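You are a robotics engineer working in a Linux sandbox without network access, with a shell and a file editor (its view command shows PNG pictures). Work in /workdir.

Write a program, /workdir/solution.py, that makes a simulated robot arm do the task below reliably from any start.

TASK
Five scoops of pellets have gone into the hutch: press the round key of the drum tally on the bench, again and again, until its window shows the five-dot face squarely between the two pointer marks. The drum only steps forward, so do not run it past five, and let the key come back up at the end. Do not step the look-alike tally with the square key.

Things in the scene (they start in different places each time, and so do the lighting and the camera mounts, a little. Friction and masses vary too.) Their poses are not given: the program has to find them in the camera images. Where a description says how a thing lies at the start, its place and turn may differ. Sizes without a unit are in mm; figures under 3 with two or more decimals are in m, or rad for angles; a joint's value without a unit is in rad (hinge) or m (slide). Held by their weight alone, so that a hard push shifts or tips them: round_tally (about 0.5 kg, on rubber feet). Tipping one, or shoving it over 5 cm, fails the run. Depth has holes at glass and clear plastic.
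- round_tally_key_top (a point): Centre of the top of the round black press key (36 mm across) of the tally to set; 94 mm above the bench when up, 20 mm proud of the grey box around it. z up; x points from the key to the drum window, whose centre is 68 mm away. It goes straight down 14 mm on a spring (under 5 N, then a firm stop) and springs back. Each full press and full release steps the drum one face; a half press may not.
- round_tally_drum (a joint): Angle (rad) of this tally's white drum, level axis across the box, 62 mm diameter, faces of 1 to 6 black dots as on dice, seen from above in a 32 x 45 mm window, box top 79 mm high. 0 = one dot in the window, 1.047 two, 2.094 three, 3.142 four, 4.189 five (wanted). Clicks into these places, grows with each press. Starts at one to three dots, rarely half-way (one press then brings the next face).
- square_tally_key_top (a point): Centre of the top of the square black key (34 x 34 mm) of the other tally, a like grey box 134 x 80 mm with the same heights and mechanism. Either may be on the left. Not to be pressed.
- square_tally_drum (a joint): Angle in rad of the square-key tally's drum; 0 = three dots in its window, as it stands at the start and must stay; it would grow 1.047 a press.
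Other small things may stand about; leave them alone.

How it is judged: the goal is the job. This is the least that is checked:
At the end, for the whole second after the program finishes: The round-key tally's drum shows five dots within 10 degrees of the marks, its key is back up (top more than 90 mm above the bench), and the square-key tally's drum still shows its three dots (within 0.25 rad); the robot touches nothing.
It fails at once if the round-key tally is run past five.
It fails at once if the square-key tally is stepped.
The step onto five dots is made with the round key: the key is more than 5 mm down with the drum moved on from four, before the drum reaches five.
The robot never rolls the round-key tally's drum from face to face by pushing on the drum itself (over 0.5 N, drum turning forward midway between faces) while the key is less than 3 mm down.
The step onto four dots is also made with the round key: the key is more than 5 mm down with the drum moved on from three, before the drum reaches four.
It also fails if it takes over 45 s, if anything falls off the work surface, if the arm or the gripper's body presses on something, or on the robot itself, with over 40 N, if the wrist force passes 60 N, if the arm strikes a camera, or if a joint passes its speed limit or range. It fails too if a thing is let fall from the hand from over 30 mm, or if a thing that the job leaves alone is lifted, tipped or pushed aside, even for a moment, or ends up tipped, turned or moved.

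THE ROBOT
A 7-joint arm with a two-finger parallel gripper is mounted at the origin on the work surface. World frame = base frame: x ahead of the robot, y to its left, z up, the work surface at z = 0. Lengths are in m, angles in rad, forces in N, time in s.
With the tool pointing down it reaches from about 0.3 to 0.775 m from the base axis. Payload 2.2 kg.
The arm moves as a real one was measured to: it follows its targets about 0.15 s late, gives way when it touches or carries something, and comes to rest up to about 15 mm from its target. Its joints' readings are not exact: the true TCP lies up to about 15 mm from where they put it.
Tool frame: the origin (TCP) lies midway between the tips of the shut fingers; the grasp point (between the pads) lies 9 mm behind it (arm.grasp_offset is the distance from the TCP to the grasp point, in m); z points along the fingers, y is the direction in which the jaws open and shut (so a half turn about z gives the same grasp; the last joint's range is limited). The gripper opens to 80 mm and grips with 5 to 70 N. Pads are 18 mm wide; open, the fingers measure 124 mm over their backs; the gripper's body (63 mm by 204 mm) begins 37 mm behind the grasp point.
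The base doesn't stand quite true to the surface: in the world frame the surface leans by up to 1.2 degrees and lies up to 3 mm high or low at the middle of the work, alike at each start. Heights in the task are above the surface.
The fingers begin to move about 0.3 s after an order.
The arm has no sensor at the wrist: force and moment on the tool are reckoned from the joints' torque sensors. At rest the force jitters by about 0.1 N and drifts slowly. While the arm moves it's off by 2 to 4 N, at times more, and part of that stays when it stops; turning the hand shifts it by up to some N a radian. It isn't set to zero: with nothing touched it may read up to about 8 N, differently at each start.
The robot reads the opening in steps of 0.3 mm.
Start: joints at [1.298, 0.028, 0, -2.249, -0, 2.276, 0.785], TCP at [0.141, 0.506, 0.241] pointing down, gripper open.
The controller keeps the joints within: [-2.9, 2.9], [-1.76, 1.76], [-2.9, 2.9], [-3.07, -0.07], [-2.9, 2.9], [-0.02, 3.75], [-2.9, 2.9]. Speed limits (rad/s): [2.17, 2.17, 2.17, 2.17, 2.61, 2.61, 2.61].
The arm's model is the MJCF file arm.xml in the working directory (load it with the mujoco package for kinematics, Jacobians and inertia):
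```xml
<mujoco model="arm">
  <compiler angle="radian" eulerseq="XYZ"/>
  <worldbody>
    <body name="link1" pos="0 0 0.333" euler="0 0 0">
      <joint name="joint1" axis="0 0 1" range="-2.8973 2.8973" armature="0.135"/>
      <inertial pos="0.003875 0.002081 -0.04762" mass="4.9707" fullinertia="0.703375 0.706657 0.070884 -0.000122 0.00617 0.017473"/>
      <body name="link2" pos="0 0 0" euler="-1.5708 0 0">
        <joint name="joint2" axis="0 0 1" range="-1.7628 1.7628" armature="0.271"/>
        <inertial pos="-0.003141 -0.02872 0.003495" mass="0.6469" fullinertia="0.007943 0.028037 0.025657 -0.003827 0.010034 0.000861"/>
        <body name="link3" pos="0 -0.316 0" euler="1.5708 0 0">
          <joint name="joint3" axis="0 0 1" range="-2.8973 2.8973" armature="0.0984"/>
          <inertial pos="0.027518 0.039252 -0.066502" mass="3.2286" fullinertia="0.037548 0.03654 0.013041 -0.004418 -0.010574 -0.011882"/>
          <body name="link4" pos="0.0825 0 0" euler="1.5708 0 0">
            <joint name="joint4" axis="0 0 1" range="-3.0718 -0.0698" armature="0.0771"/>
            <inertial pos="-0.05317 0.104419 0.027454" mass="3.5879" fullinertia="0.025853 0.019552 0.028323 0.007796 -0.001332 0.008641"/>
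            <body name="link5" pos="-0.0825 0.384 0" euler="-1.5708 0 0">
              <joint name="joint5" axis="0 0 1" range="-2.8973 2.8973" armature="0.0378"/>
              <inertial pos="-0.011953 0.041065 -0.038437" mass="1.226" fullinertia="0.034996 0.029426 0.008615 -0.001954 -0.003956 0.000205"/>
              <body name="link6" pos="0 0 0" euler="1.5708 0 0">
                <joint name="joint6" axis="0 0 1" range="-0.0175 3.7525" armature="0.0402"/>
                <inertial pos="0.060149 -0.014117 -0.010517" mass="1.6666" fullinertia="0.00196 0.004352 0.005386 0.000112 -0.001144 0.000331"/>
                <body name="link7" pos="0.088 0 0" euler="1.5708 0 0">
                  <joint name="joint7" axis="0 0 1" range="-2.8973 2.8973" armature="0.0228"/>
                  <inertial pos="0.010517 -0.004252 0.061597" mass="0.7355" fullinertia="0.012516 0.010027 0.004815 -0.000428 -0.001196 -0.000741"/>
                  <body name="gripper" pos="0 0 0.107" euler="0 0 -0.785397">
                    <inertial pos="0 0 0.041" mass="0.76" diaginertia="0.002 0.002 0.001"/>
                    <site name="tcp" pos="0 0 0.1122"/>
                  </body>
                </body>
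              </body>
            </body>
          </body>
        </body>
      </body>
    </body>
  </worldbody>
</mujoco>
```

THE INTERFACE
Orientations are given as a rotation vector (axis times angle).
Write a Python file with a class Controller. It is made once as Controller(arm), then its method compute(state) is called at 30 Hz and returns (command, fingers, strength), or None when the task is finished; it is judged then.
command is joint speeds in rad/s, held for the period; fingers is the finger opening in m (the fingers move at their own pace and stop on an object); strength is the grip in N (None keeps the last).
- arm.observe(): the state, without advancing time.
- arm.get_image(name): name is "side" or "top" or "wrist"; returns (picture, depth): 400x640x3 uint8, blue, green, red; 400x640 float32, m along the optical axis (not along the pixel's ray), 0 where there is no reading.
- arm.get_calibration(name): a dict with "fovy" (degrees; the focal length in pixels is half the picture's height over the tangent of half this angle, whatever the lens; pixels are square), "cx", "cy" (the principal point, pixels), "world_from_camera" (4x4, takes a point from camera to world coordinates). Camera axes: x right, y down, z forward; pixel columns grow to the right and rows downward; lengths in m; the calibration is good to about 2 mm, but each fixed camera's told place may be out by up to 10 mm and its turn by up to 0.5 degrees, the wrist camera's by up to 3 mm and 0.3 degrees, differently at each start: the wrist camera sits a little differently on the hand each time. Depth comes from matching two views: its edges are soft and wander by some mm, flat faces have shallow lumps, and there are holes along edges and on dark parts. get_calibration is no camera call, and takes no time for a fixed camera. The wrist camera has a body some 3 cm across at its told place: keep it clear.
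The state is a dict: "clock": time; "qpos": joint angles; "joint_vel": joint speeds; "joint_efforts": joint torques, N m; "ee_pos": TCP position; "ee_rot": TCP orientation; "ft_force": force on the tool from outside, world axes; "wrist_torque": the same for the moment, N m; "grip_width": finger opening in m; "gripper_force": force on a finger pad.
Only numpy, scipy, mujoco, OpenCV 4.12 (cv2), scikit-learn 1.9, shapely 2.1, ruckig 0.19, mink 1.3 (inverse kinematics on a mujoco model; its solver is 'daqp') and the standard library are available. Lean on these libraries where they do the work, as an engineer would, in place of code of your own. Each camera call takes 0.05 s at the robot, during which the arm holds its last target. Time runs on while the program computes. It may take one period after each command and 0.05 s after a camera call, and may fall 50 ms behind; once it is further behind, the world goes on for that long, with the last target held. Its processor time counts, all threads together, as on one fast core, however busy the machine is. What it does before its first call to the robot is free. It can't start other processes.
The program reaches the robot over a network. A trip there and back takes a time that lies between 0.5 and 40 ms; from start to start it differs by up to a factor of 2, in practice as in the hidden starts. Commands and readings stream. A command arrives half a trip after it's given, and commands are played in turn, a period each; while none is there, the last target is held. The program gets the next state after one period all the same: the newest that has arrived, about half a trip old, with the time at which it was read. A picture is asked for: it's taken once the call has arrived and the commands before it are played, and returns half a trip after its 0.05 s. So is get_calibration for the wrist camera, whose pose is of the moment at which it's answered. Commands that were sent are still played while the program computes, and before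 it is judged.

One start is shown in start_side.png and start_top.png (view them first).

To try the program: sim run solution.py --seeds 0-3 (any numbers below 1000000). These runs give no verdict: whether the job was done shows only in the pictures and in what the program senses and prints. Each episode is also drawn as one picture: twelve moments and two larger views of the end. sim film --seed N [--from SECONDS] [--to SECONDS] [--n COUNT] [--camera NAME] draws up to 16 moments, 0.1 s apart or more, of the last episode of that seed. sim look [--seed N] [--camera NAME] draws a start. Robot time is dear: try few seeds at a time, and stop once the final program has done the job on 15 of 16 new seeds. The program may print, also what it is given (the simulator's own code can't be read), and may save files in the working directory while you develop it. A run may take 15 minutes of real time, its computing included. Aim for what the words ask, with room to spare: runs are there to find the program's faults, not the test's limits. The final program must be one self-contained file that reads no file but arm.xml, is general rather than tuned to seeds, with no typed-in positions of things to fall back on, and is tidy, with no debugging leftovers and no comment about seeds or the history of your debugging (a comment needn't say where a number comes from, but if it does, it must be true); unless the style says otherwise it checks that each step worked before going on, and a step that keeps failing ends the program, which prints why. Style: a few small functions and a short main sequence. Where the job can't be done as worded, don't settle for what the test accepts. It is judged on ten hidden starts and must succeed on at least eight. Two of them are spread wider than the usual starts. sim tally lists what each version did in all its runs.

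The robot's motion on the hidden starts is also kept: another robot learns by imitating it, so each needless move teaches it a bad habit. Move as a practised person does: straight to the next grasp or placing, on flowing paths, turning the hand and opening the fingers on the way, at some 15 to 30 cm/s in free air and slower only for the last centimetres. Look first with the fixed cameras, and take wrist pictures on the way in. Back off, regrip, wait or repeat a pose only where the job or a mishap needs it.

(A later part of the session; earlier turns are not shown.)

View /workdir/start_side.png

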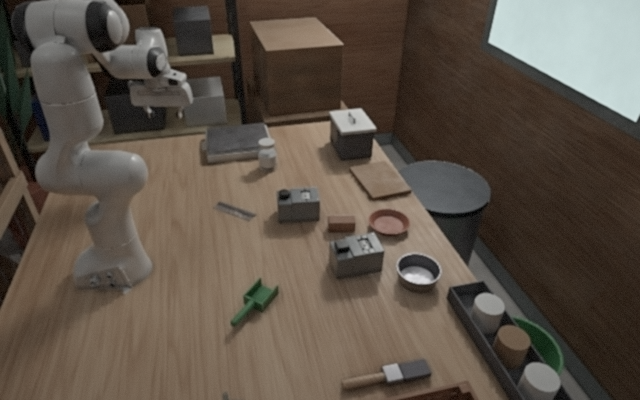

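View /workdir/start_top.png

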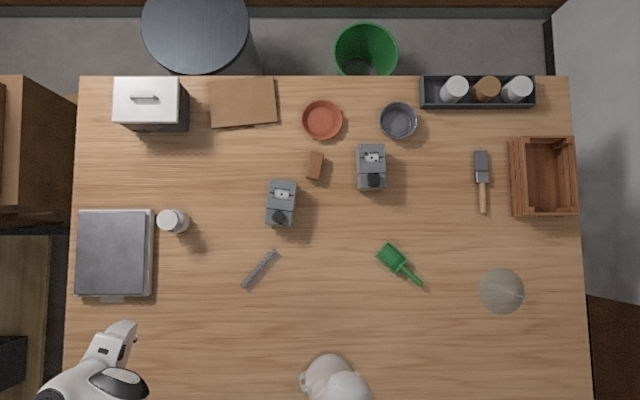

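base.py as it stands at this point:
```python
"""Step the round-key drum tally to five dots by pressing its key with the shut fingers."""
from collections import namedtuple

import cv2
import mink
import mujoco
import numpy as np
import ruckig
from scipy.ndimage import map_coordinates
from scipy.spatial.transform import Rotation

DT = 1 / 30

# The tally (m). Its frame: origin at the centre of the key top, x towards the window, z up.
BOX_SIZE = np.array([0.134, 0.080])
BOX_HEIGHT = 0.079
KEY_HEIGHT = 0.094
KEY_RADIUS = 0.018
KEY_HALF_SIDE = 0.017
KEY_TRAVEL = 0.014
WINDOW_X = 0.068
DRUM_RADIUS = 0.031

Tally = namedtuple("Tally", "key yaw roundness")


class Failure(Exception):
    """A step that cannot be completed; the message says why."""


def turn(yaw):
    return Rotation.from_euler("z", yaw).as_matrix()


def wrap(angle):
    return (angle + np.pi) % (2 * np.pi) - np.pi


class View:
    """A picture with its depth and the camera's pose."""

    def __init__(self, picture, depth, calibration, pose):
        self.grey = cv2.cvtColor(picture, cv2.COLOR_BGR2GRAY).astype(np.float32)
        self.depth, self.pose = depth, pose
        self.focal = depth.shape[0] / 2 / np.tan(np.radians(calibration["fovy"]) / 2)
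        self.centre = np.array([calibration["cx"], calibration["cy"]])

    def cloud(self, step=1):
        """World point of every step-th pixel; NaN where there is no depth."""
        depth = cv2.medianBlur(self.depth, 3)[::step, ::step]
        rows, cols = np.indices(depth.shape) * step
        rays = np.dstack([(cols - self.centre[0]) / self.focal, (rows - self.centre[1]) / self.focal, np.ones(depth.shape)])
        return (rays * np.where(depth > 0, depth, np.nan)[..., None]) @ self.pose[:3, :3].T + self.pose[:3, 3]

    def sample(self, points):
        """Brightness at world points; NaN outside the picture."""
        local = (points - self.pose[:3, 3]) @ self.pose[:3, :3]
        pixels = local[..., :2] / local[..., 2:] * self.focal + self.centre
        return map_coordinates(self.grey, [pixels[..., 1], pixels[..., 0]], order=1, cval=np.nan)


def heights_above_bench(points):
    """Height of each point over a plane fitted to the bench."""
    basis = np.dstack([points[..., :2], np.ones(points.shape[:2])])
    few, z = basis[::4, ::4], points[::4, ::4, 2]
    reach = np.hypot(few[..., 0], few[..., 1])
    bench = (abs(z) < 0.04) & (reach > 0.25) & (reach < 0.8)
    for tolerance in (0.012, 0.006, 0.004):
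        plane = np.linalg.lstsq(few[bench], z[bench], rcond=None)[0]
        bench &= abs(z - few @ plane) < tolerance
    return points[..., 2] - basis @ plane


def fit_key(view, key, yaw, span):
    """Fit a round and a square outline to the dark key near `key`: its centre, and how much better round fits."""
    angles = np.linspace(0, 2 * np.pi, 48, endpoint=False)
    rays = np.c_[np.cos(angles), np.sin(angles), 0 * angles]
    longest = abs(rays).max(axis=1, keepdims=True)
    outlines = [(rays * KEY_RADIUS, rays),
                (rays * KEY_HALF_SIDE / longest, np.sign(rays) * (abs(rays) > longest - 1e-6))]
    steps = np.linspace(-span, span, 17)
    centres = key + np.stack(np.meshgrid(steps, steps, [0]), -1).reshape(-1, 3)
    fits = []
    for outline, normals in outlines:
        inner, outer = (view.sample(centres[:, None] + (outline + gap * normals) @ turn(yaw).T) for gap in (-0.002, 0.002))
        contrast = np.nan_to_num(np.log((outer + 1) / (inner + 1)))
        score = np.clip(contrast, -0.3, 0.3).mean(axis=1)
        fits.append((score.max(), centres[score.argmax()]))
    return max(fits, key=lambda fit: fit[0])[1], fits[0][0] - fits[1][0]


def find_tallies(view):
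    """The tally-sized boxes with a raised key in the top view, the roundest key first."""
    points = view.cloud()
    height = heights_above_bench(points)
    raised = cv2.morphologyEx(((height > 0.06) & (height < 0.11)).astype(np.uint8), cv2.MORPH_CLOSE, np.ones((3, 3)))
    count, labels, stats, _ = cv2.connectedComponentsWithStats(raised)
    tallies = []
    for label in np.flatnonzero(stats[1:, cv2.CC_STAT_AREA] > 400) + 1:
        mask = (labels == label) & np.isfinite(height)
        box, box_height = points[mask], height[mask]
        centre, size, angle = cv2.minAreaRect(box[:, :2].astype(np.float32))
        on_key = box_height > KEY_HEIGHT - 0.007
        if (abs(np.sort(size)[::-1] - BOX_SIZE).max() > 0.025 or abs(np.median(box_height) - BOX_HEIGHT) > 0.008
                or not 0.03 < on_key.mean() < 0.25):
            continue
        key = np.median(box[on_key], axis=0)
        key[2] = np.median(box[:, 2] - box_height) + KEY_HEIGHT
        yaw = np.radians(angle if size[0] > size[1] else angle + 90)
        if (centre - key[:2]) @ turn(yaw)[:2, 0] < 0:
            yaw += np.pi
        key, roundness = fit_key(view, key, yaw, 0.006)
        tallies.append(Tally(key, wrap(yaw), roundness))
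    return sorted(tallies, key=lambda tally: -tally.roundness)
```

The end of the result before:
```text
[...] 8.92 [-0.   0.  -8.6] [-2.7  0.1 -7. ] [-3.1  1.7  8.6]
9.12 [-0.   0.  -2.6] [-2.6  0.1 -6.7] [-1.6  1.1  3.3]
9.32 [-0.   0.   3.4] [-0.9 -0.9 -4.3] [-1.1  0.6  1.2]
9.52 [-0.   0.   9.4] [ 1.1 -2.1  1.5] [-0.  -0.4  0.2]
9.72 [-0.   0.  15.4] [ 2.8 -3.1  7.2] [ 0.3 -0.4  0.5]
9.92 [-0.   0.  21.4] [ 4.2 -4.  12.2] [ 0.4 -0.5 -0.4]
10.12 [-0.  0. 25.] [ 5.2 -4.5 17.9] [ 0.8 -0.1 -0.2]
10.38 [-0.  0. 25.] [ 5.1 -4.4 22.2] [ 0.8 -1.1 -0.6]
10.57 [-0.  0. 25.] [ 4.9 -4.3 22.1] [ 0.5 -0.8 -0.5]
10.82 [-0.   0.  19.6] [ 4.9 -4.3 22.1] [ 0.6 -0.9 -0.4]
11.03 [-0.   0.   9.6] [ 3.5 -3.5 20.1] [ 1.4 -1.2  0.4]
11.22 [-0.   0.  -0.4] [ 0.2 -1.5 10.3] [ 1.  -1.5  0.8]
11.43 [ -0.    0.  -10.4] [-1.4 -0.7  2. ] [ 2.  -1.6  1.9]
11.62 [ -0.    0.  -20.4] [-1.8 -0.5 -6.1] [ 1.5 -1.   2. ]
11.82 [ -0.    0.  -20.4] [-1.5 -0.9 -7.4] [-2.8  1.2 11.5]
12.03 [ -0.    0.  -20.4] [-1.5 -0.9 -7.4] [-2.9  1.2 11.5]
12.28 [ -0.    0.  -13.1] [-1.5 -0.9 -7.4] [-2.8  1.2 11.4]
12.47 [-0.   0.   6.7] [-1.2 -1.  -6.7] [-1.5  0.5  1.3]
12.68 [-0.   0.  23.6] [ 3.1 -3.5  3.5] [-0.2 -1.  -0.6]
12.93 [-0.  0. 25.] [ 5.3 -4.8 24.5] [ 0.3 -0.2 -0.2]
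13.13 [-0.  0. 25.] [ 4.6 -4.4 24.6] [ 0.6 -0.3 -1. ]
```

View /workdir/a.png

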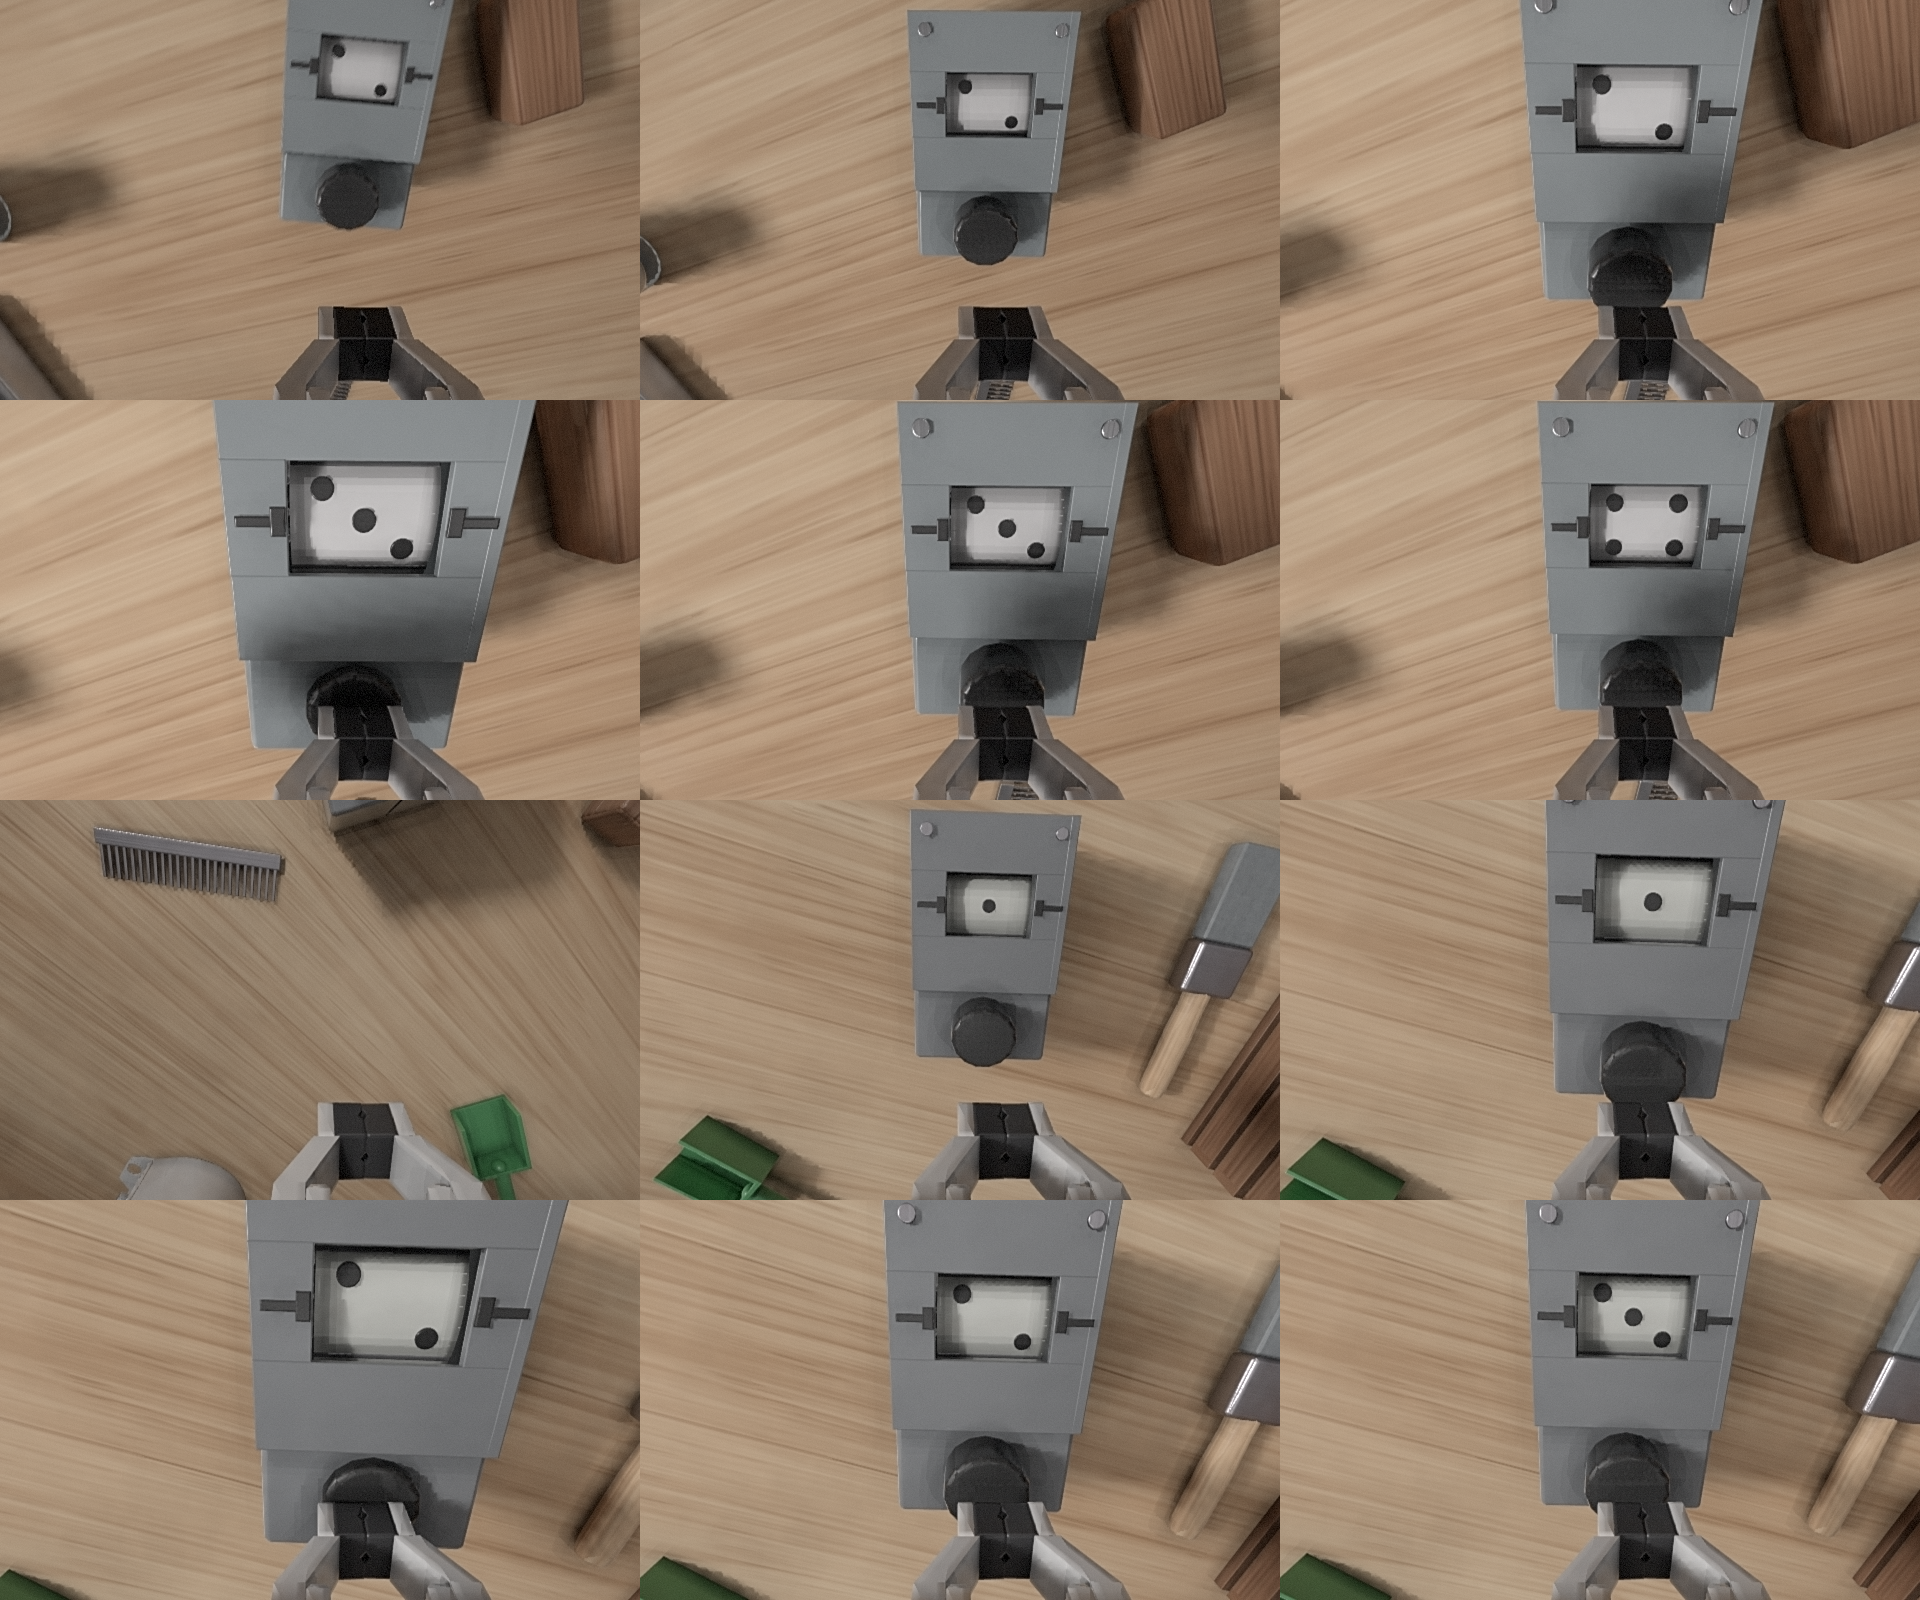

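```bash
cd /workdir; cat > t3.py <<'E'
from base import *
import pickle
np.set_printoptions(precision=1,suppress=True,linewidth=150)
def pose(st):
    T=np.eye(4);T[:3,:3]=Rotation.from_rotvec(st['ee_rot']).as_matrix();T[:3,3]=st['ee_pos'];return T
ims=[];hs=[]
for fn in ('d/r6.pkl','d/r7.pkl'):
    o=pickle.load(open(fn,'rb'));k,yaw,_=o['t'];M=np.linalg.inv(pose(o['st0']))@o['cal']['world_from_camera']
    for i,((im,dep),a,b) in enumerate(o['pics']):
        v=View(im,dep,o['cal'],pose(b)@M);P=(v.cloud()-k)@turn(yaw)
        m=(P[...,0]>.03)&(P[...,0]<.11)&(abs(P[...,1])<.04)&(abs(P[...,2]+.015)<.03)
        if m.sum()<100:continue
        z=np.median(P[m][:,2]);kk=(P[...,2]>z+.01)&(np.hypot(P[...,0],P[...,1])<.03)&(P[...,2]<z+.02)
        print(i,z*1e3,np.median(P[kk],axis=0)*1e3,kk.sum(),(pose(b)[:3,3]-pose(a)[:3,3])*1e3,(fit_key(v,k+[0,0,z+.015],yaw,.008)[0]-k)@turn(yaw)*1e3,fit_key(v,k+[0,0,z+.015],yaw,.008)[1])
        X,Y=np.meshgrid(np.arange(.12,-.03,-.0004),np.arange(.06,-.06,-.0004),indexing='ij')
        if i in (0,1,2,4,8,9):
            ims.append(np.nan_to_num(v.sample(np.dstack([X,Y,0*X+z])@turn(yaw).T+k)))
        if i==2: hs.append(cv2.applyColorMap(np.nan_to_num(np.clip((P[...,2]+.04)/.06*255,0,255)).astype('u1'),2))
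    print('joint err');
    for st,p,q in o['log'][-75::5]: print((q-st['qpos'])*1e3)
ims+=[ims[0]*0]
cv2.imwrite('a.png',np.vstack([np.hstack(ims[:6]),np.hstack(ims[6:12])])*1.3);cv2.imwrite('b.png',np.hstack(hs))
E
python t3.py
```

View /workdir/a.png

View /workdir/b.png

```text
0 -9.452794536522395 [ 9.  -4.1  5.8] 2909 [ 7.  -6.4 -3.1] [10.4 -4.4  5.5] 0.072133854
1 -7.970332495645686 [1.2 1.  7.1] 2936 [ 1.1  0.7 -1.6] [8.5 0.2 7. ] -0.023061618
2 -6.268373013860489 [ 0.5 -0.1  8.7] 2952 [-0.  0. -0.] [ 8.  -1.1  8.7] -0.00044611096
3 -6.410889259297474 [2.5 0.5 8.6] 4433 [-0. -0. -0.] [8.2 1.1 8.6] -0.020407826
4 -6.869947812280424 [ 2.3 -1.3 11.5] 4165 [-0. -0.  0.] [ 0.2 -8.5  8.1] -0.0070459098
5 -5.112745739791909 [6.8 1.3 9.9] 2642 [-0.   0.   1.4] [-5.  -0.9  9.9] 0.032609835
6 -6.4324031751488 [6.1 1.2 8.5] 3066 [-0. -0. -0.] [-6.3 -0.4  8.6] 0.005420476
7 -6.896020648505737 [ 3.2 -1.1 11.4] 4081 [ 0. -0.  0.] [-0.7 -8.9  8.1] -0.006913364
8 -3.1286926616352484 [ 7.1  0.4 11.8] 2549 [0.  0.  3.4] [-4.5  0.4 11.9] 0.04356295
9 -6.413665354621303 [4.4 1.5 8.6] 3288 [0. 0. 0.] [-3.5  0.7  8.6] -0.019654632
joint err
[-10.  -13.5   9.5  -5.9  -0.1 -26.7  20.5]
[-10.    0.2   9.5  -6.2  -0.1 -12.7  20.5]
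[-10.   16.2   9.5  -2.5  -0.1   4.3  20.5]
[-10.   22.1   9.5   0.3  -0.1  20.9  20.5]
[-10.   24.6   9.5   1.5  -0.1  33.8  20.5]
[-10.   31.6   9.5   3.4  -0.1  38.2  20.6]
[-10.   30.2   9.3   4.5  -0.1  32.9  20.5]
[-10.   30.2   9.3   4.7  -0.1  32.9  20.3]
[-10.   30.2   9.3   4.7  -0.1  32.9  20.2]
[-10.   20.4   9.3   3.5  -0.1  24.3  20.3]
[-10.  -13.1   9.4   0.4  -0.1  -6.6  20.2]
[-10.  -44.3   9.3  -2.4  -0.1 -39.8  20.2]
[-10.  -38.8   9.3  -5.1  -0.1 -52.   20.2]
[-10.   -8.8   9.4  -5.1  -0.1 -25.3  20.2]
[-10.   -8.3   9.4  -4.6  -0.1 -22.6  20.2]
1 -9.443602960801002 [ 5.  -4.9  7.2] 3080 [ 3.7 -1.6 -2.4] [ 4.5 -6.4  5.6] -0.012142956
2 -6.886807823836299 [ 2.3 -2.6  9.7] 3121 [-0.  0. -0.] [ 1.4 -2.4  8.1] 0.015322804
3 -6.908955884722456 [ 4.9 -2.3  9.6] 4826 [ 0. -0.  0.] [ 7.7 -2.1  8.1] -0.0424183
4 -7.268057368527757 [6.1 0.7 9. ] 2452 [0. 0. 0.] [-0.8 -7.   7.7] -0.008738697
5 -5.491824926240465 [ 9.  -1.2 10.9] 3552 [-0.   0.   1.6] [ 7.7 -2.1  9.5] 0.01667817
6 -6.856468384889429 [ 7.9 -1.7  9.5] 3759 [-0. -0.  0.] [ 7.7 -2.1  8.1] 0.0005800873
7 -7.274633038407002 [ 7.  -0.8  8.9] 2449 [-0.  0. -0.] [ 0.1 -7.3  7.7] -0.011174843
8 -4.006689919838782 [ 8.7 -1.4 12.4] 3594 [-0.1  0.   3.6] [ 7.7 -2.1 11. ] 0.020599544
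9 -6.879892897117073 [ 7.2 -2.3  9.6] 3962 [-0. -0.  0.] [ 7.7 -2.1  8.1] -0.008573607
joint err
[ -9.7 -11.9  11.4  -6.4  -0.1 -28.4  20.5]
[ -9.7  -0.3  11.4  -6.9  -0.1 -16.2  20.5]
[-9.7 13.2 11.4 -3.7 -0.1 -1.4 20.5]
[-9.7 17.5 11.4 -1.1 -0.1 12.8 20.5]
[-9.6 19.5 11.4 -0.  -0.1 24.7 20.5]
[-9.5 26.6 11.4  1.6 -0.1 29.8 20.5]
[-9.2 24.6 11.4  2.5 -0.1 25.9 20.5]
[-9.1 24.6 11.3  2.6 -0.1 25.9 20.5]
[-9.1 24.6 11.3  2.6 -0.1 25.9 20.5]
[-9.1 16.2 11.3  1.4 -0.1 18.6 20.5]
[ -9.1 -12.5  11.2  -1.4  -0.1  -7.8  20.5]
[ -9.1 -38.6  11.2  -4.   -0.1 -36.3  20.4]
[ -9.1 -32.7  11.1  -6.7  -0.1 -47.9  20.5]
[ -9.1  -7.8  11.2  -6.7  -0.1 -25.7  20.4]
[ -9.1  -7.7  11.2  -6.2  -0.1 -23.5  20.4]
[ WARN:0@0.852] global loadsave.cpp:1063 imwrite_ Unsupported depth image for selected encoder is fallbacked to CV_8U.
```

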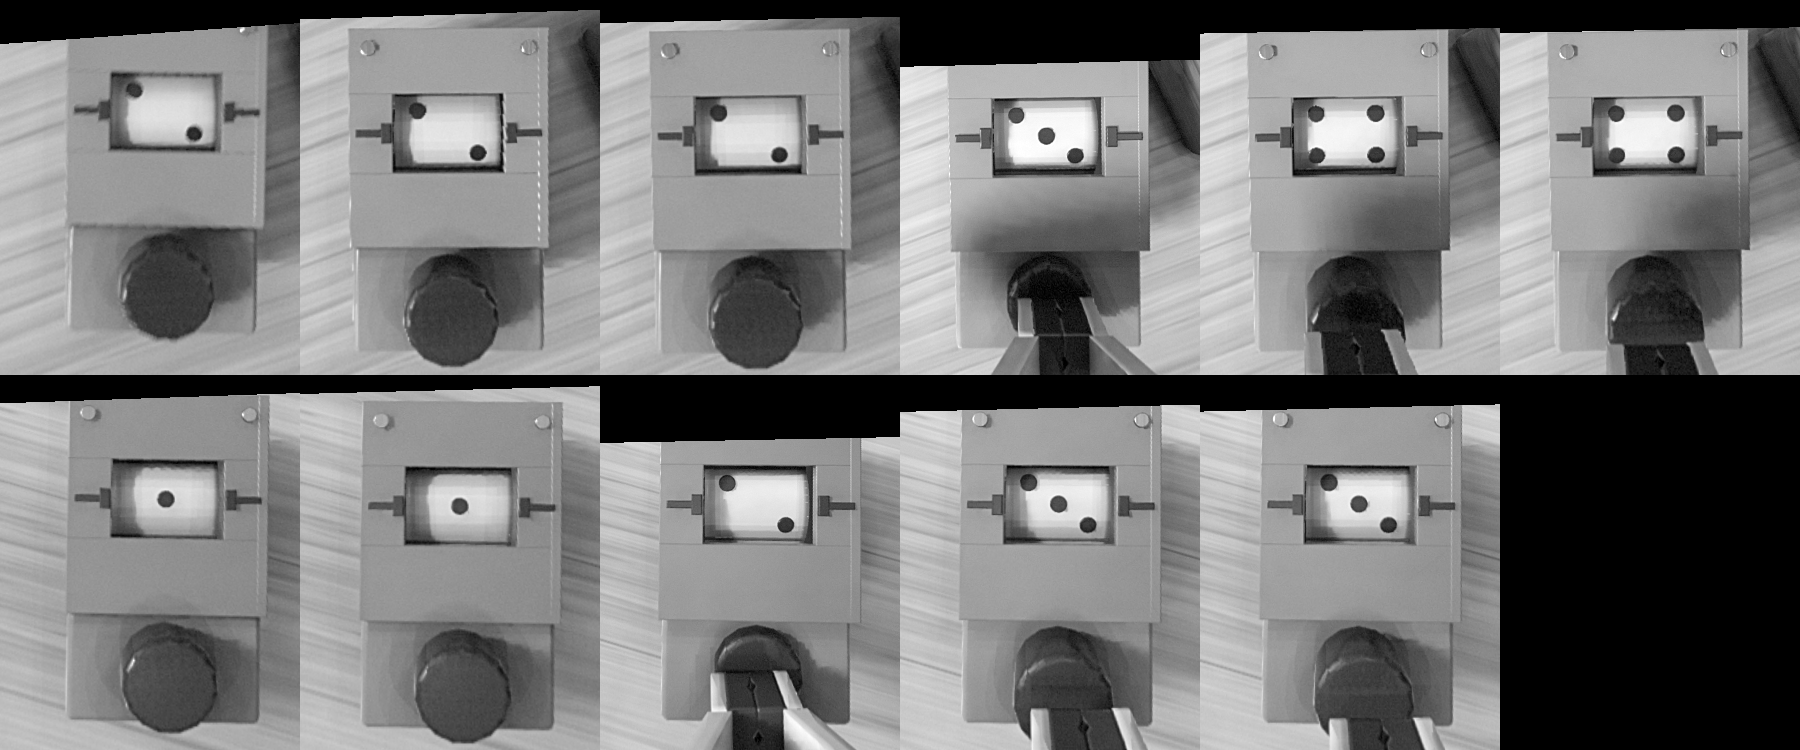

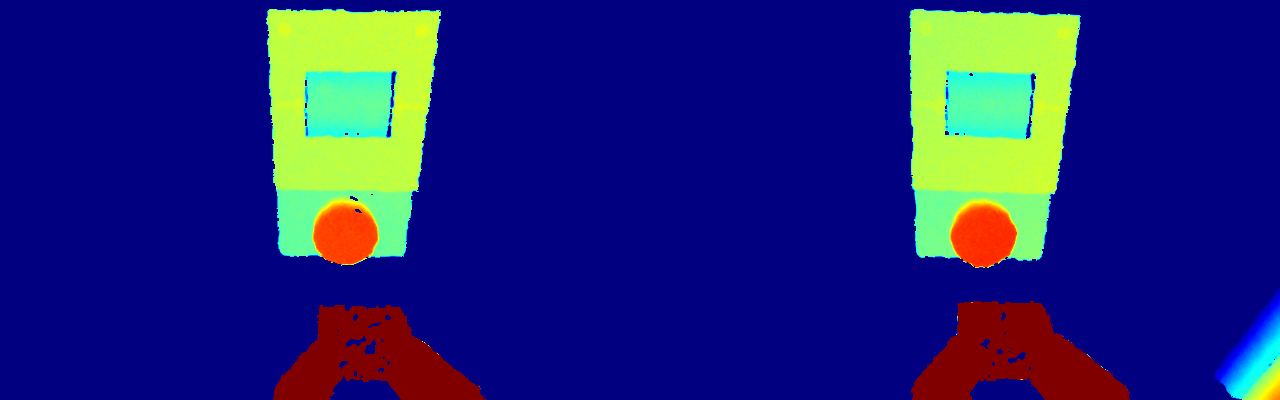

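```bash
cd /workdir; cat > solution.py <<'E'
"""Step the round-key drum tally to five dots by pressing its key with the shut fingers.

The top camera finds the tallies. On the way down the wrist camera checks the key's shape and
fixes its place; it looks straight into the window, and reads the drum after every press.
"""
from collections import namedtuple

import cv2
import mink
import mujoco
import numpy as np
import ruckig
from scipy.ndimage import map_coordinates, maximum_filter
from scipy.spatial.distance import cdist
from scipy.spatial.transform import Rotation

DT = 1 / 30
PICTURE_TIME = 0.05

# The tally (m). Its frame: origin at the centre of the key top, x towards the window, z up.
BOX_SIZE = np.array([0.134, 0.080])
LID_HEIGHT = 0.079
KEY_HEIGHT = 0.094
KEY_RADIUS = 0.018
KEY_HALF_SIDE = 0.017
KEY_TRAVEL = 0.014
WINDOW = np.array([0.068, 0, LID_HEIGHT - KEY_HEIGHT])
POINTER_Y = 0.030
DRUM_RADIUS = 0.031
DRUM_BELOW_LID = 0.005
FACE_PITCH = DRUM_RADIUS * np.pi / 3
DOT_SPACING = np.array([0.009, 0.0125])  # round the drum, along its axis
CORNERS = [(1, 1), (1, -1), (-1, 1), (-1, -1)]
FACES = {1: [(0, 0)], 2: [(1, 1), (-1, -1)], 3: [(1, 1), (0, 0), (-1, -1)],
         4: CORNERS, 5: CORNERS + [(0, 0)], 6: CORNERS + [(0, 1), (0, -1)]}
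WANTED = 5
FACE_TOLERANCE = 10 / 60  # 10 degrees, in faces
PIXEL = 0.0005  # of the straightened wrist pictures

# Motion: heights over the key top (m), speeds (m/s), forces (N).
LOOK_HEIGHT = 0.065
CLEAR_HEIGHT = 0.008
LEAVE_HEIGHT = 0.050
TRAVEL_SPEED = 0.28
NEAR_SPEED = 0.12
PRESS_SPEED = 0.05
STOP_FORCE = 8.0
MAX_FORCE = 22.0
TRIES = 3

Tally = namedtuple("Tally", "key yaw")


class Failure(Exception):
    """A step that cannot be completed; the message says why."""


def turn(yaw):
    return Rotation.from_euler("z", yaw).as_matrix()


def wrap(value, period=2 * np.pi):
    return (value + period / 2) % period - period / 2


def grid(half_x, half_y):
    """Points of a level patch about the origin, PIXEL apart; rows go along x, columns along y."""
    xs, ys = (np.arange(-round(half / PIXEL), round(half / PIXEL) + 1) * PIXEL for half in (half_x, half_y))
    return np.stack(np.meshgrid(xs, ys, [0.0], indexing="ij"), -1)[:, :, 0]


# ---------------------------------------------------------------- seeing

class View:
    """A picture with its depth and the camera's pose."""

    def __init__(self, picture, depth, calibration, pose):
        self.grey = cv2.cvtColor(picture, cv2.COLOR_BGR2GRAY).astype(np.float32)
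        self.depth, self.pose = depth, pose
        self.focal = depth.shape[0] / 2 / np.tan(np.radians(calibration["fovy"]) / 2)
        self.centre = np.array([calibration["cx"], calibration["cy"]])

    def cloud(self, step=1):
        """World point of every step-th pixel; NaN where there is no depth."""
        depth = cv2.medianBlur(self.depth, 3)[::step, ::step]
        rows, cols = np.indices(depth.shape) * step
        rays = np.dstack([(np.dstack([cols, rows]) - self.centre) / self.focal, np.ones(depth.shape)])
        return (rays * np.where(depth > 0, depth, np.nan)[..., None]) @ self.pose[:3, :3].T + self.pose[:3, 3]

    def shade(self, origin, yaw, points):
        """Log brightness at points given in a frame at `origin`, turned by `yaw`."""
        local = (points @ turn(yaw).T + origin - self.pose[:3, 3]) @ self.pose[:3, :3]
        pixels = local[..., :2] / local[..., 2:] * self.focal + self.centre
        return np.log(1 + map_coordinates(self.grey, [pixels[..., 1], pixels[..., 0]], order=1, mode="nearest"))


def heights_above_bench(points):
    """Height of each point over a plane fitted to the bench."""
    basis = np.dstack([points[..., :2], np.ones(points.shape[:2])])
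    few, z = basis[::4, ::4], points[::4, ::4, 2]
    reach = np.hypot(few[..., 0], few[..., 1])
    bench = (abs(z) < 0.04) & (reach > 0.25) & (reach < 0.8)
    for tolerance in (0.012, 0.006, 0.004):
        plane = np.linalg.lstsq(few[bench], z[bench], rcond=None)[0]
        bench &= abs(z - few @ plane) < tolerance
    return points[..., 2] - basis @ plane


def roundness(view, tally):
    """How much better a circle than a square fits the dark key's outline in the picture."""
    angles = np.linspace(0, 2 * np.pi, 48, endpoint=False)
    rays = np.c_[np.cos(angles), np.sin(angles), 0 * angles]
    longest = abs(rays).max(axis=1, keepdims=True)
    shifts = grid(0.006, 0.006)[::2, ::2].reshape(-1, 1, 3)

    def fit(outline, normals):
        inner, outer = (view.shade(*tally, shifts + outline + gap * normals) for gap in (-0.002, 0.002))
        return np.clip(outer - inner, -0.3, 0.3).mean(axis=1).max()

    return fit(rays * KEY_RADIUS, rays) - fit(rays * KEY_HALF_SIDE / longest, np.trunc(rays / longest))


def find_tallies(view):
    """The tally-sized boxes with a raised key in the top view, the roundest key first."""
    points = view.cloud()
    height = heights_above_bench(points)
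    raised = ((height > 0.06) & (height < 0.11)).astype(np.uint8)
    _, labels, stats, _ = cv2.connectedComponentsWithStats(raised, connectivity=4)
    tallies = []
    for label in np.flatnonzero(stats[1:, cv2.CC_STAT_AREA] > 400) + 1:
        box, box_height = points[labels == label], height[labels == label]
        centre, size, angle = cv2.minAreaRect(box[:, :2].astype(np.float32))
        level = np.median(box_height)
        on_key = box_height > level + 0.009
        if (abs(np.sort(size)[::-1] - BOX_SIZE).max() > 0.025 or abs(level - LID_HEIGHT) > 0.01
                or not 0.03 < on_key.mean() < 0.25):
            continue
        key = np.append(np.median(box[on_key, :2], axis=0), np.median(box[:, 2] - box_height) + KEY_HEIGHT)
        yaw = np.radians(angle if size[0] > size[1] else angle + 90)
        if (centre - key[:2]) @ turn(yaw)[:2, 0] < 0:
            yaw += np.pi
        tallies.append(Tally(key, yaw))
    if not tallies:
        raise Failure("the top camera shows no tally")
    return sorted(tallies, key=lambda tally: -roundness(view, tally))


def inspect_key(view, tally):
    """From the wrist camera's depth: the tally with its key's place corrected, and whether the key is round."""
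    points = (view.cloud(2).reshape(-1, 3) - tally.key) @ turn(tally.yaw)
    lid = points[(abs(points - WINDOW) < [0.045, 0.05, 0.035]).all(axis=1)]
    if len(lid) < 500:
        raise Failure("the wrist camera does not see the tally")
    level = np.median(lid[:, 2]) - WINDOW[2]
    top = points[(abs(points - [0, 0, level]) < [0.06, 0.06, 0.004]).all(axis=1), :2]
    if len(top) < 150:
        raise Failure("the wrist camera does not see the key")
    top = top[np.linalg.norm(top - np.median(top, axis=0), axis=1) < 0.03]
    centre = top.mean(axis=0)
    # The outline's fourth moment: 0 for a disc, 0.43 for a square.
    fourth = ((top - centre) @ [1, 1j]) ** 4
    squareness = -fourth.real.sum() / abs(fourth).sum()
    return Tally(tally.key + turn(tally.yaw) @ [*centre, level], tally.yaw), squareness < 0.18


def align_to_pointers(view, tally):
    """The tally's place and turn, from the two T-shaped pointer marks beside its window."""
    x, y, _ = grid(0.007, 0.007).transpose(2, 0, 1)
    mark = ((abs(x) < 0.004) & (y < -0.0027) | (abs(x) < 0.0015)).astype(np.float32)
    patch = grid(0.017, 0.015)
    found = []
    for side in (1, -1):
        points = (patch + [0, POINTER_Y + 0.001, 0]) * [1, side, 1] + WINDOW
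        match = cv2.matchTemplate(-view.shade(*tally, points), mark, cv2.TM_CCOEFF_NORMED)
        _, score, _, (col, row) = cv2.minMaxLoc(match)
        if score < 0.5:
            raise Failure("the pointer marks cannot be made out")
        found.append(points[row + len(mark) // 2, col + len(mark) // 2])
    across = found[0] - found[1]
    if abs(np.linalg.norm(across) - 2 * POINTER_Y) > 0.005:
        raise Failure("the pointer marks are not a window apart")
    yaw = tally.yaw + np.arctan2(-across[0], across[1])
    return Tally(tally.key + turn(tally.yaw) @ np.mean(found, axis=0) - turn(yaw) @ WINDOW, yaw)


def find_dots(view, tally):
    """Centres of the dots in the window, on the unrolled drum: spots darker than a ring around them."""
    flat = grid(0.017, 0.020)
    angle = flat[..., 0] / DRUM_RADIUS
    surface = np.dstack([DRUM_RADIUS * np.sin(angle), flat[..., 1], DRUM_RADIUS * (np.cos(angle) - 1) - DRUM_BELOW_LID])
    shade = cv2.GaussianBlur(view.shade(*tally, surface + WINDOW), (0, 0), 1)
    radius = round(0.005 / PIXEL)
    ring = [np.roll(shade, (round(radius * np.cos(a)), round(radius * np.sin(a))), (0, 1))
            for a in np.linspace(0, 2 * np.pi, 16, endpoint=False)]
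    core = cv2.dilate(shade, cv2.getStructuringElement(cv2.MORPH_ELLIPSE, (7, 7)))
    contrast = (np.percentile(ring, 25, axis=0) - core)[radius:-radius, radius:-radius]
    count, _, stats, centres = cv2.connectedComponentsWithStats((contrast > 0.25).astype(np.uint8))
    return flat[radius, radius, :2] + centres[1:, ::-1][stats[1:, cv2.CC_STAT_AREA] >= 8] * PIXEL


def read_drum(view, tally):
    """The face between the pointers, with a fraction if the drum stands between two faces."""
    seen = find_dots(view, tally)
    if not len(seen):
        raise Failure("no dots can be seen in the window")
    painted = np.array([dot * DOT_SPACING + [face * FACE_PITCH, 0] for face in FACES for dot in np.array(FACES[face])])
    fits = []
    for face in np.arange(0.5, 6.5, 0.02):
        dots = np.c_[wrap(painted[:, 0] - face * FACE_PITCH, 6 * FACE_PITCH), painted[:, 1]]
        gaps = cdist(seen, dots)
        in_sight = abs(dots[:, 0]) < 0.012
        fits.append((max(gaps.min(axis=1).max(), gaps.min(axis=0)[in_sight].max(initial=0)), face))
    misfit, face = min(fits)
    if misfit > 0.0025:
        raise Failure("the dots in the window match no face")
    return face


# ---------------------------------------------------------------- moving

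class Robot:
    """Moves the downward-pointing hand along jerk-limited paths; its motions yield joint speeds."""

    def __init__(self, arm):
        model = mujoco.MjModel.from_xml_path("arm.xml")
        self.joints = mink.Configuration(model)
        self.reading = mink.Configuration(model)
        self.reach = mink.FrameTask("tcp", "site", position_cost=1.0, orientation_cost=0.5)
        self.elbow = mink.PostureTask(model, cost=[0, 0, 0.05, 0, 0, 0, 0])
        self.limits = [mink.ConfigurationLimit(model, min_distance_from_limits=0.06),
                       mink.VelocityLimit(model, {model.joint(i).name: 1.6 for i in range(model.njnt)})]
        self.planner = ruckig.Ruckig(4, DT)
        self.plan, self.step = ruckig.InputParameter(4), ruckig.OutputParameter(4)
        self.plan.max_acceleration = [0.8, 0.8, 0.8, 3.0]
        self.plan.max_jerk = [6.0, 6.0, 10.0, 20.0]

        self.arm, self.state = arm, arm.observe()
        self.joints.update(self.state["qpos"])
        self.elbow.set_target(self.state["qpos"])
        hand = self.hand_pose(self.state["qpos"])
        self.plan.current_position = [*hand[:3, 3], np.arctan2(hand[1, 0], hand[0, 0])]
        self.wrist = arm.get_calibration("wrist")
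        self.mount = np.linalg.inv(hand) @ self.wrist["world_from_camera"]

    @property
    def target(self):
        return np.array(self.plan.current_position[:3])

    def hand_pose(self, qpos):
        self.reading.update(qpos)
        return self.reading.get_transform_frame_to_world("tcp", "site").as_matrix()

    def top_view(self):
        calibration = self.arm.get_calibration("top")
        return View(*self.arm.get_image("top"), calibration, calibration["world_from_camera"])

    def wrist_view(self):
        """A wrist picture, posed where the (perhaps moving) hand was when it was taken."""
        picture, depth = self.arm.get_image("wrist")
        self.state = self.arm.observe()
        hand = self.hand_pose(self.state["qpos"] - PICTURE_TIME * self.state["joint_vel"])
        return View(picture, depth, self.wrist, hand @ self.mount)

    def glide(self, point, speed, yaw=None, sink=0.0):
        """Go to `point`, turning the hand towards `yaw` on the way, and arrive sinking at `sink` m/s."""
        if yaw is None:
            yaw = self.plan.current_position[3]
        else:
            neutral = np.arctan2(point[1], point[0]) + np.pi / 4  # the hand's yaw with the last joint at 0
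            yaw = neutral + np.clip(wrap(yaw - neutral), -2.7, 2.7)
        way = abs(point - self.target)
        share = np.maximum(way / max(np.linalg.norm(way), 1e-6), 0.3)
        self.plan.max_velocity = [*np.maximum(speed * share, [0, 0, sink]), 1.2]
        self.plan.target_position = [*point, yaw]
        self.plan.target_velocity = [0, 0, -sink, 0]
        while True:
            result = self.planner.update(self.plan, self.step)
            self.step.pass_to_input(self.plan)
            rotation = mink.SO3.from_matrix(turn(self.plan.current_position[3]) @ np.diag([1.0, -1.0, -1.0]))
            self.reach.set_target(mink.SE3.from_rotation_and_translation(rotation, self.target))
            speeds = mink.solve_ik(self.joints, [self.reach, self.elbow], DT, "daqp", 1e-5, limits=self.limits)
            self.joints.integrate_inplace(speeds, DT)
            yield speeds
            if result != ruckig.Result.Working:
                return


def above(tally, height):
    return tally.key + [0, 0, height]


def look(robot, take_view, interpret):
    """Interpret a picture; if that fails, try fresh ones from a little higher."""
    for tries_left in reversed(range(TRIES)):
        try:
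            return interpret(take_view())
        except Failure:
            if not tries_left:
                raise
        yield from robot.glide(robot.target + [0, 0, 0.015], NEAR_SPEED)


def read_tally(view, tally):
    tally = align_to_pointers(view, tally)
    return tally, read_drum(view, tally)


def approach_round_key(robot, tallies):
    """Fly in over the likeliest tally and check its key; gives the round-key tally and its face."""
    def survey(view):
        tally, is_round = inspect_key(view, guess)
        return read_tally(view, tally) if is_round else None

    for guess in tallies:
        yield from robot.glide(above(guess, LOOK_HEIGHT), TRAVEL_SPEED, guess.yaw, sink=NEAR_SPEED)
        found = yield from look(robot, robot.wrist_view, survey)
        if found:
            return found
    raise Failure("no tally in sight has a round key")


def press(robot, tally):
    """Push the key down until the hand stands on its stop; gives the hand's height there."""
    unloaded = robot.state["ft_force"][2]
    if robot.target[2] > tally.key[2] + 3 * CLEAR_HEIGHT:
        yield from robot.glide(above(tally, CLEAR_HEIGHT), NEAR_SPEED, tally.yaw, sink=PRESS_SPEED)
    last_height = np.inf
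    for speeds in robot.glide(above(tally, -KEY_TRAVEL - 0.03), PRESS_SPEED):
        yield speeds
        height, force = robot.state["ee_pos"][2], robot.state["ft_force"][2] - unloaded
        is_down = height < tally.key[2] - KEY_TRAVEL / 2
        if is_down and force > STOP_FORCE and last_height - height < 0.2 * PRESS_SPEED * DT:
            return height
        if force > MAX_FORCE:
            raise Failure("the key is blocked")
        last_height = height
    raise Failure("the key's stop was not felt")


def release(robot, tally, stop_height, clearance):
    """Lift the fingers until the key is fully up and they are off it."""
    key_top = stop_height + KEY_TRAVEL
    yield from robot.glide(np.append(tally.key[:2], key_top + clearance + 0.004), NEAR_SPEED)
    for tick in range(45):
        if robot.state["ee_pos"][2] > key_top + clearance / 2:
            return
        yield from robot.glide(robot.target + [0, 0, 0.005 if tick > 10 else 0], NEAR_SPEED)
    raise Failure("the hand does not come off the key")


def set_tally(robot):
    tallies = yield from look(robot, robot.top_view, find_tallies)
    tally, face = yield from approach_round_key(robot, tallies)
    misses = 0
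    while face < WANTED - FACE_TOLERANCE:
        before = face
        stop_height = yield from press(robot, tally)
        is_last = before > WANTED - 1 - FACE_TOLERANCE
        yield from release(robot, tally, stop_height, LEAVE_HEIGHT if is_last else CLEAR_HEIGHT)
        tally, face = yield from look(robot, robot.wrist_view, lambda view: read_tally(view, tally))
        print(f"pressed: drum from {before:.1f} to {face:.1f}")
        misses = misses + 1 if face < before + FACE_TOLERANCE else 0
        if misses == TRIES:
            raise Failure("the key does not step the drum")
    if face > WANTED + FACE_TOLERANCE:
        raise Failure("the drum stands past five")
    print("done: the window shows five dots and the key is released")


class Controller:
    def __init__(self, arm):
        self.robot = Robot(arm)
        self.commands = self.run()

    def run(self):
        try:
            yield from set_tally(self.robot)
        except Failure as reason:
            print(f"stopped: {reason}")
            yield from self.robot.glide(self.robot.target + [0, 0, LEAVE_HEIGHT + KEY_TRAVEL], NEAR_SPEED)

    def compute(self, state):
        self.robot.state = state
        speeds = next(self.commands, None)
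        return None if speeds is None else (speeds, 0.0, 20.0)
E
sed -i 's/, maximum_filter//; s/    count, _, stats, centres/    _, _, stats, centres/' solution.py
cat > t4.py <<'E'
from solution import *
import pickle,glob,time
np.set_printoptions(precision=1,suppress=True,linewidth=150)
for fn in sorted(glob.glob('d/p*.pkl')):
    o=pickle.load(open(fn,'rb')); (im,dep),c=o['top'];t=time.time();v=View(im,dep,c,c['world_from_camera'])
    print([(t.key*1e3,round(np.degrees(wrap(t.yaw))),round(float(roundness(v,t)),3)) for t in find_tallies(v)],time.time()-t)
def pose(st):
    T=np.eye(4);T[:3,:3]=Rotation.from_rotvec(st['ee_rot']).as_matrix();T[:3,3]=st['ee_pos'];return T
for fn in ('d/r6.pkl','d/r7.pkl'):
    o=pickle.load(open(fn,'rb'));k,yaw,_=o['t'];M=np.linalg.inv(pose(o['st0']))@o['cal']['world_from_camera']
    for i,((im,dep),a,b) in enumerate(o['pics']):
        v=View(im,dep,o['cal'],pose(a)@M);t0=time.time()
        try:
            if i<3: t,r=inspect_key(v,Tally(k,yaw));print('   key',(t.key-k)*1e3,r)
            t2,f=read_tally(v,t);print(i,(t2.key-k)*1e3,round(np.degrees(t2.yaw-yaw),1),round(f,2),(find_dots(v,t2)*1e3).ravel(),round(time.time()-t0,3))
        except Failure as e:print(i,e)
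E
python t4.py
```

```text
[(array([554.8, 172.1,  97.2]), -20, 0.028), (array([ 501.3, -236.1,   99.2]), -53, -0.034)] 0.04242753982543945
[(array([532.8, 303.5,  94.9]), -23, 0.028), (array([ 535. , -138.1,   96.9]), 3, -0.055)] 0.02963709831237793
[(array([ 567.4, -345.4,  100.9]), 14, 0.011), (array([453.8, 194. ,  97.1]), -30, -0.099)] 0.02564072608947754
[(array([ 587.7, -217.6,   85.1]), 11, 0.026), (array([589.3, 216.1,  86. ]), 1, -0.073)] 0.02460646629333496
[(array([ 541.6, -283.6,   90.6]), -22, 0.034), (array([512.9, 162.3,  88.7]), -6, -0.032)] 0.02452874183654785
[(array([566.4, 177.7,  85.5]), -32, 0.031), (array([ 550.9, -140. ,   86.5]), -19, -0.058)] 0.024704933166503906
   key [-0.2 -0.3  8.7] True
0 [-1.8 -0.8  8.7] 0.5 2.0 [ -8.6 -12.3   9.1  12.7] 0.02
   key [ 0.1 -0.2  8.7] True
1 [-2.2 -0.5  8.7] 1.0 2.0 [ -8.7 -12.2   9.3  12.7] 0.015
   key [ 0.2 -0.2  8.7] True
2 [-2.1  0.1  8.7] 0.5 2.0 [ -8.6 -12.5   9.3  12.6] 0.014
3 [-2.4  0.7  8.7] 0.5 2.0 [ -8.5 -12.4   9.2  12.4] 0.009
4 [-2.4  0.7  8.7] 0.5 3.0 [ -9.2 -12.   -0.2   0.5   8.5  13. ] 0.009
5 [-2.4  0.7  8.7] 0.5 3.0 [ -8.8 -12.3  -0.    0.3   8.9  12.7] 0.009
6 [-2.4  0.7  8.7] 0.5 3.0 [ -8.8 -12.3   0.    0.3   9.1  12.8] 0.009
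7 [-2.3  1.   8.7] 0.5 4.0 [ -9.  -12.1  -9.   12.7   8.8 -12.    8.7  12.7] 0.01
8 [-2.4  0.8  8.7] 0.5 4.0 [ -8.8 -12.2  -8.9  12.8   9.3 -12.2   9.1  12.7] 0.009
9 [-2.4  0.7  8.7] 0.5 4.0 [ -8.6 -12.1  -8.8  12.7   9.4 -12.2   9.2  12.7] 0.009
0 the wrist camera does not see the tally
   key [ 2.3 -2.1  8.2] True
1 [ 0.5 -4.   8.2] -0.5 1.0 [-0.1  0.3] 0.015
   key [ 2.5 -2.1  8.2] True
2 [ 0.2 -3.4  8.2] -0.9 1.0 [-0.1  0. ] 0.014
3 [ 0.8 -3.5  8.2] -0.9 1.0 [-0.1  0.5] 0.009
4 [ 1.  -3.5  8.2] -0.5 2.02 [ -9.2 -12.1   8.5  13.1] 0.009
5 the dots in the window match no face
6 the dots in the window match no face
7 [ 1.  -3.5  8.2] -0.5 3.0 [ -9.1 -12.3  -0.    0.3   8.7  13. ] 0.009
8 the dots in the window match no face
9 [ 1.1 -3.7  8.2] -0.5 3.0 [ -9.3 -12.3  -0.1   0.3   8.4  12.6] 0.009
```

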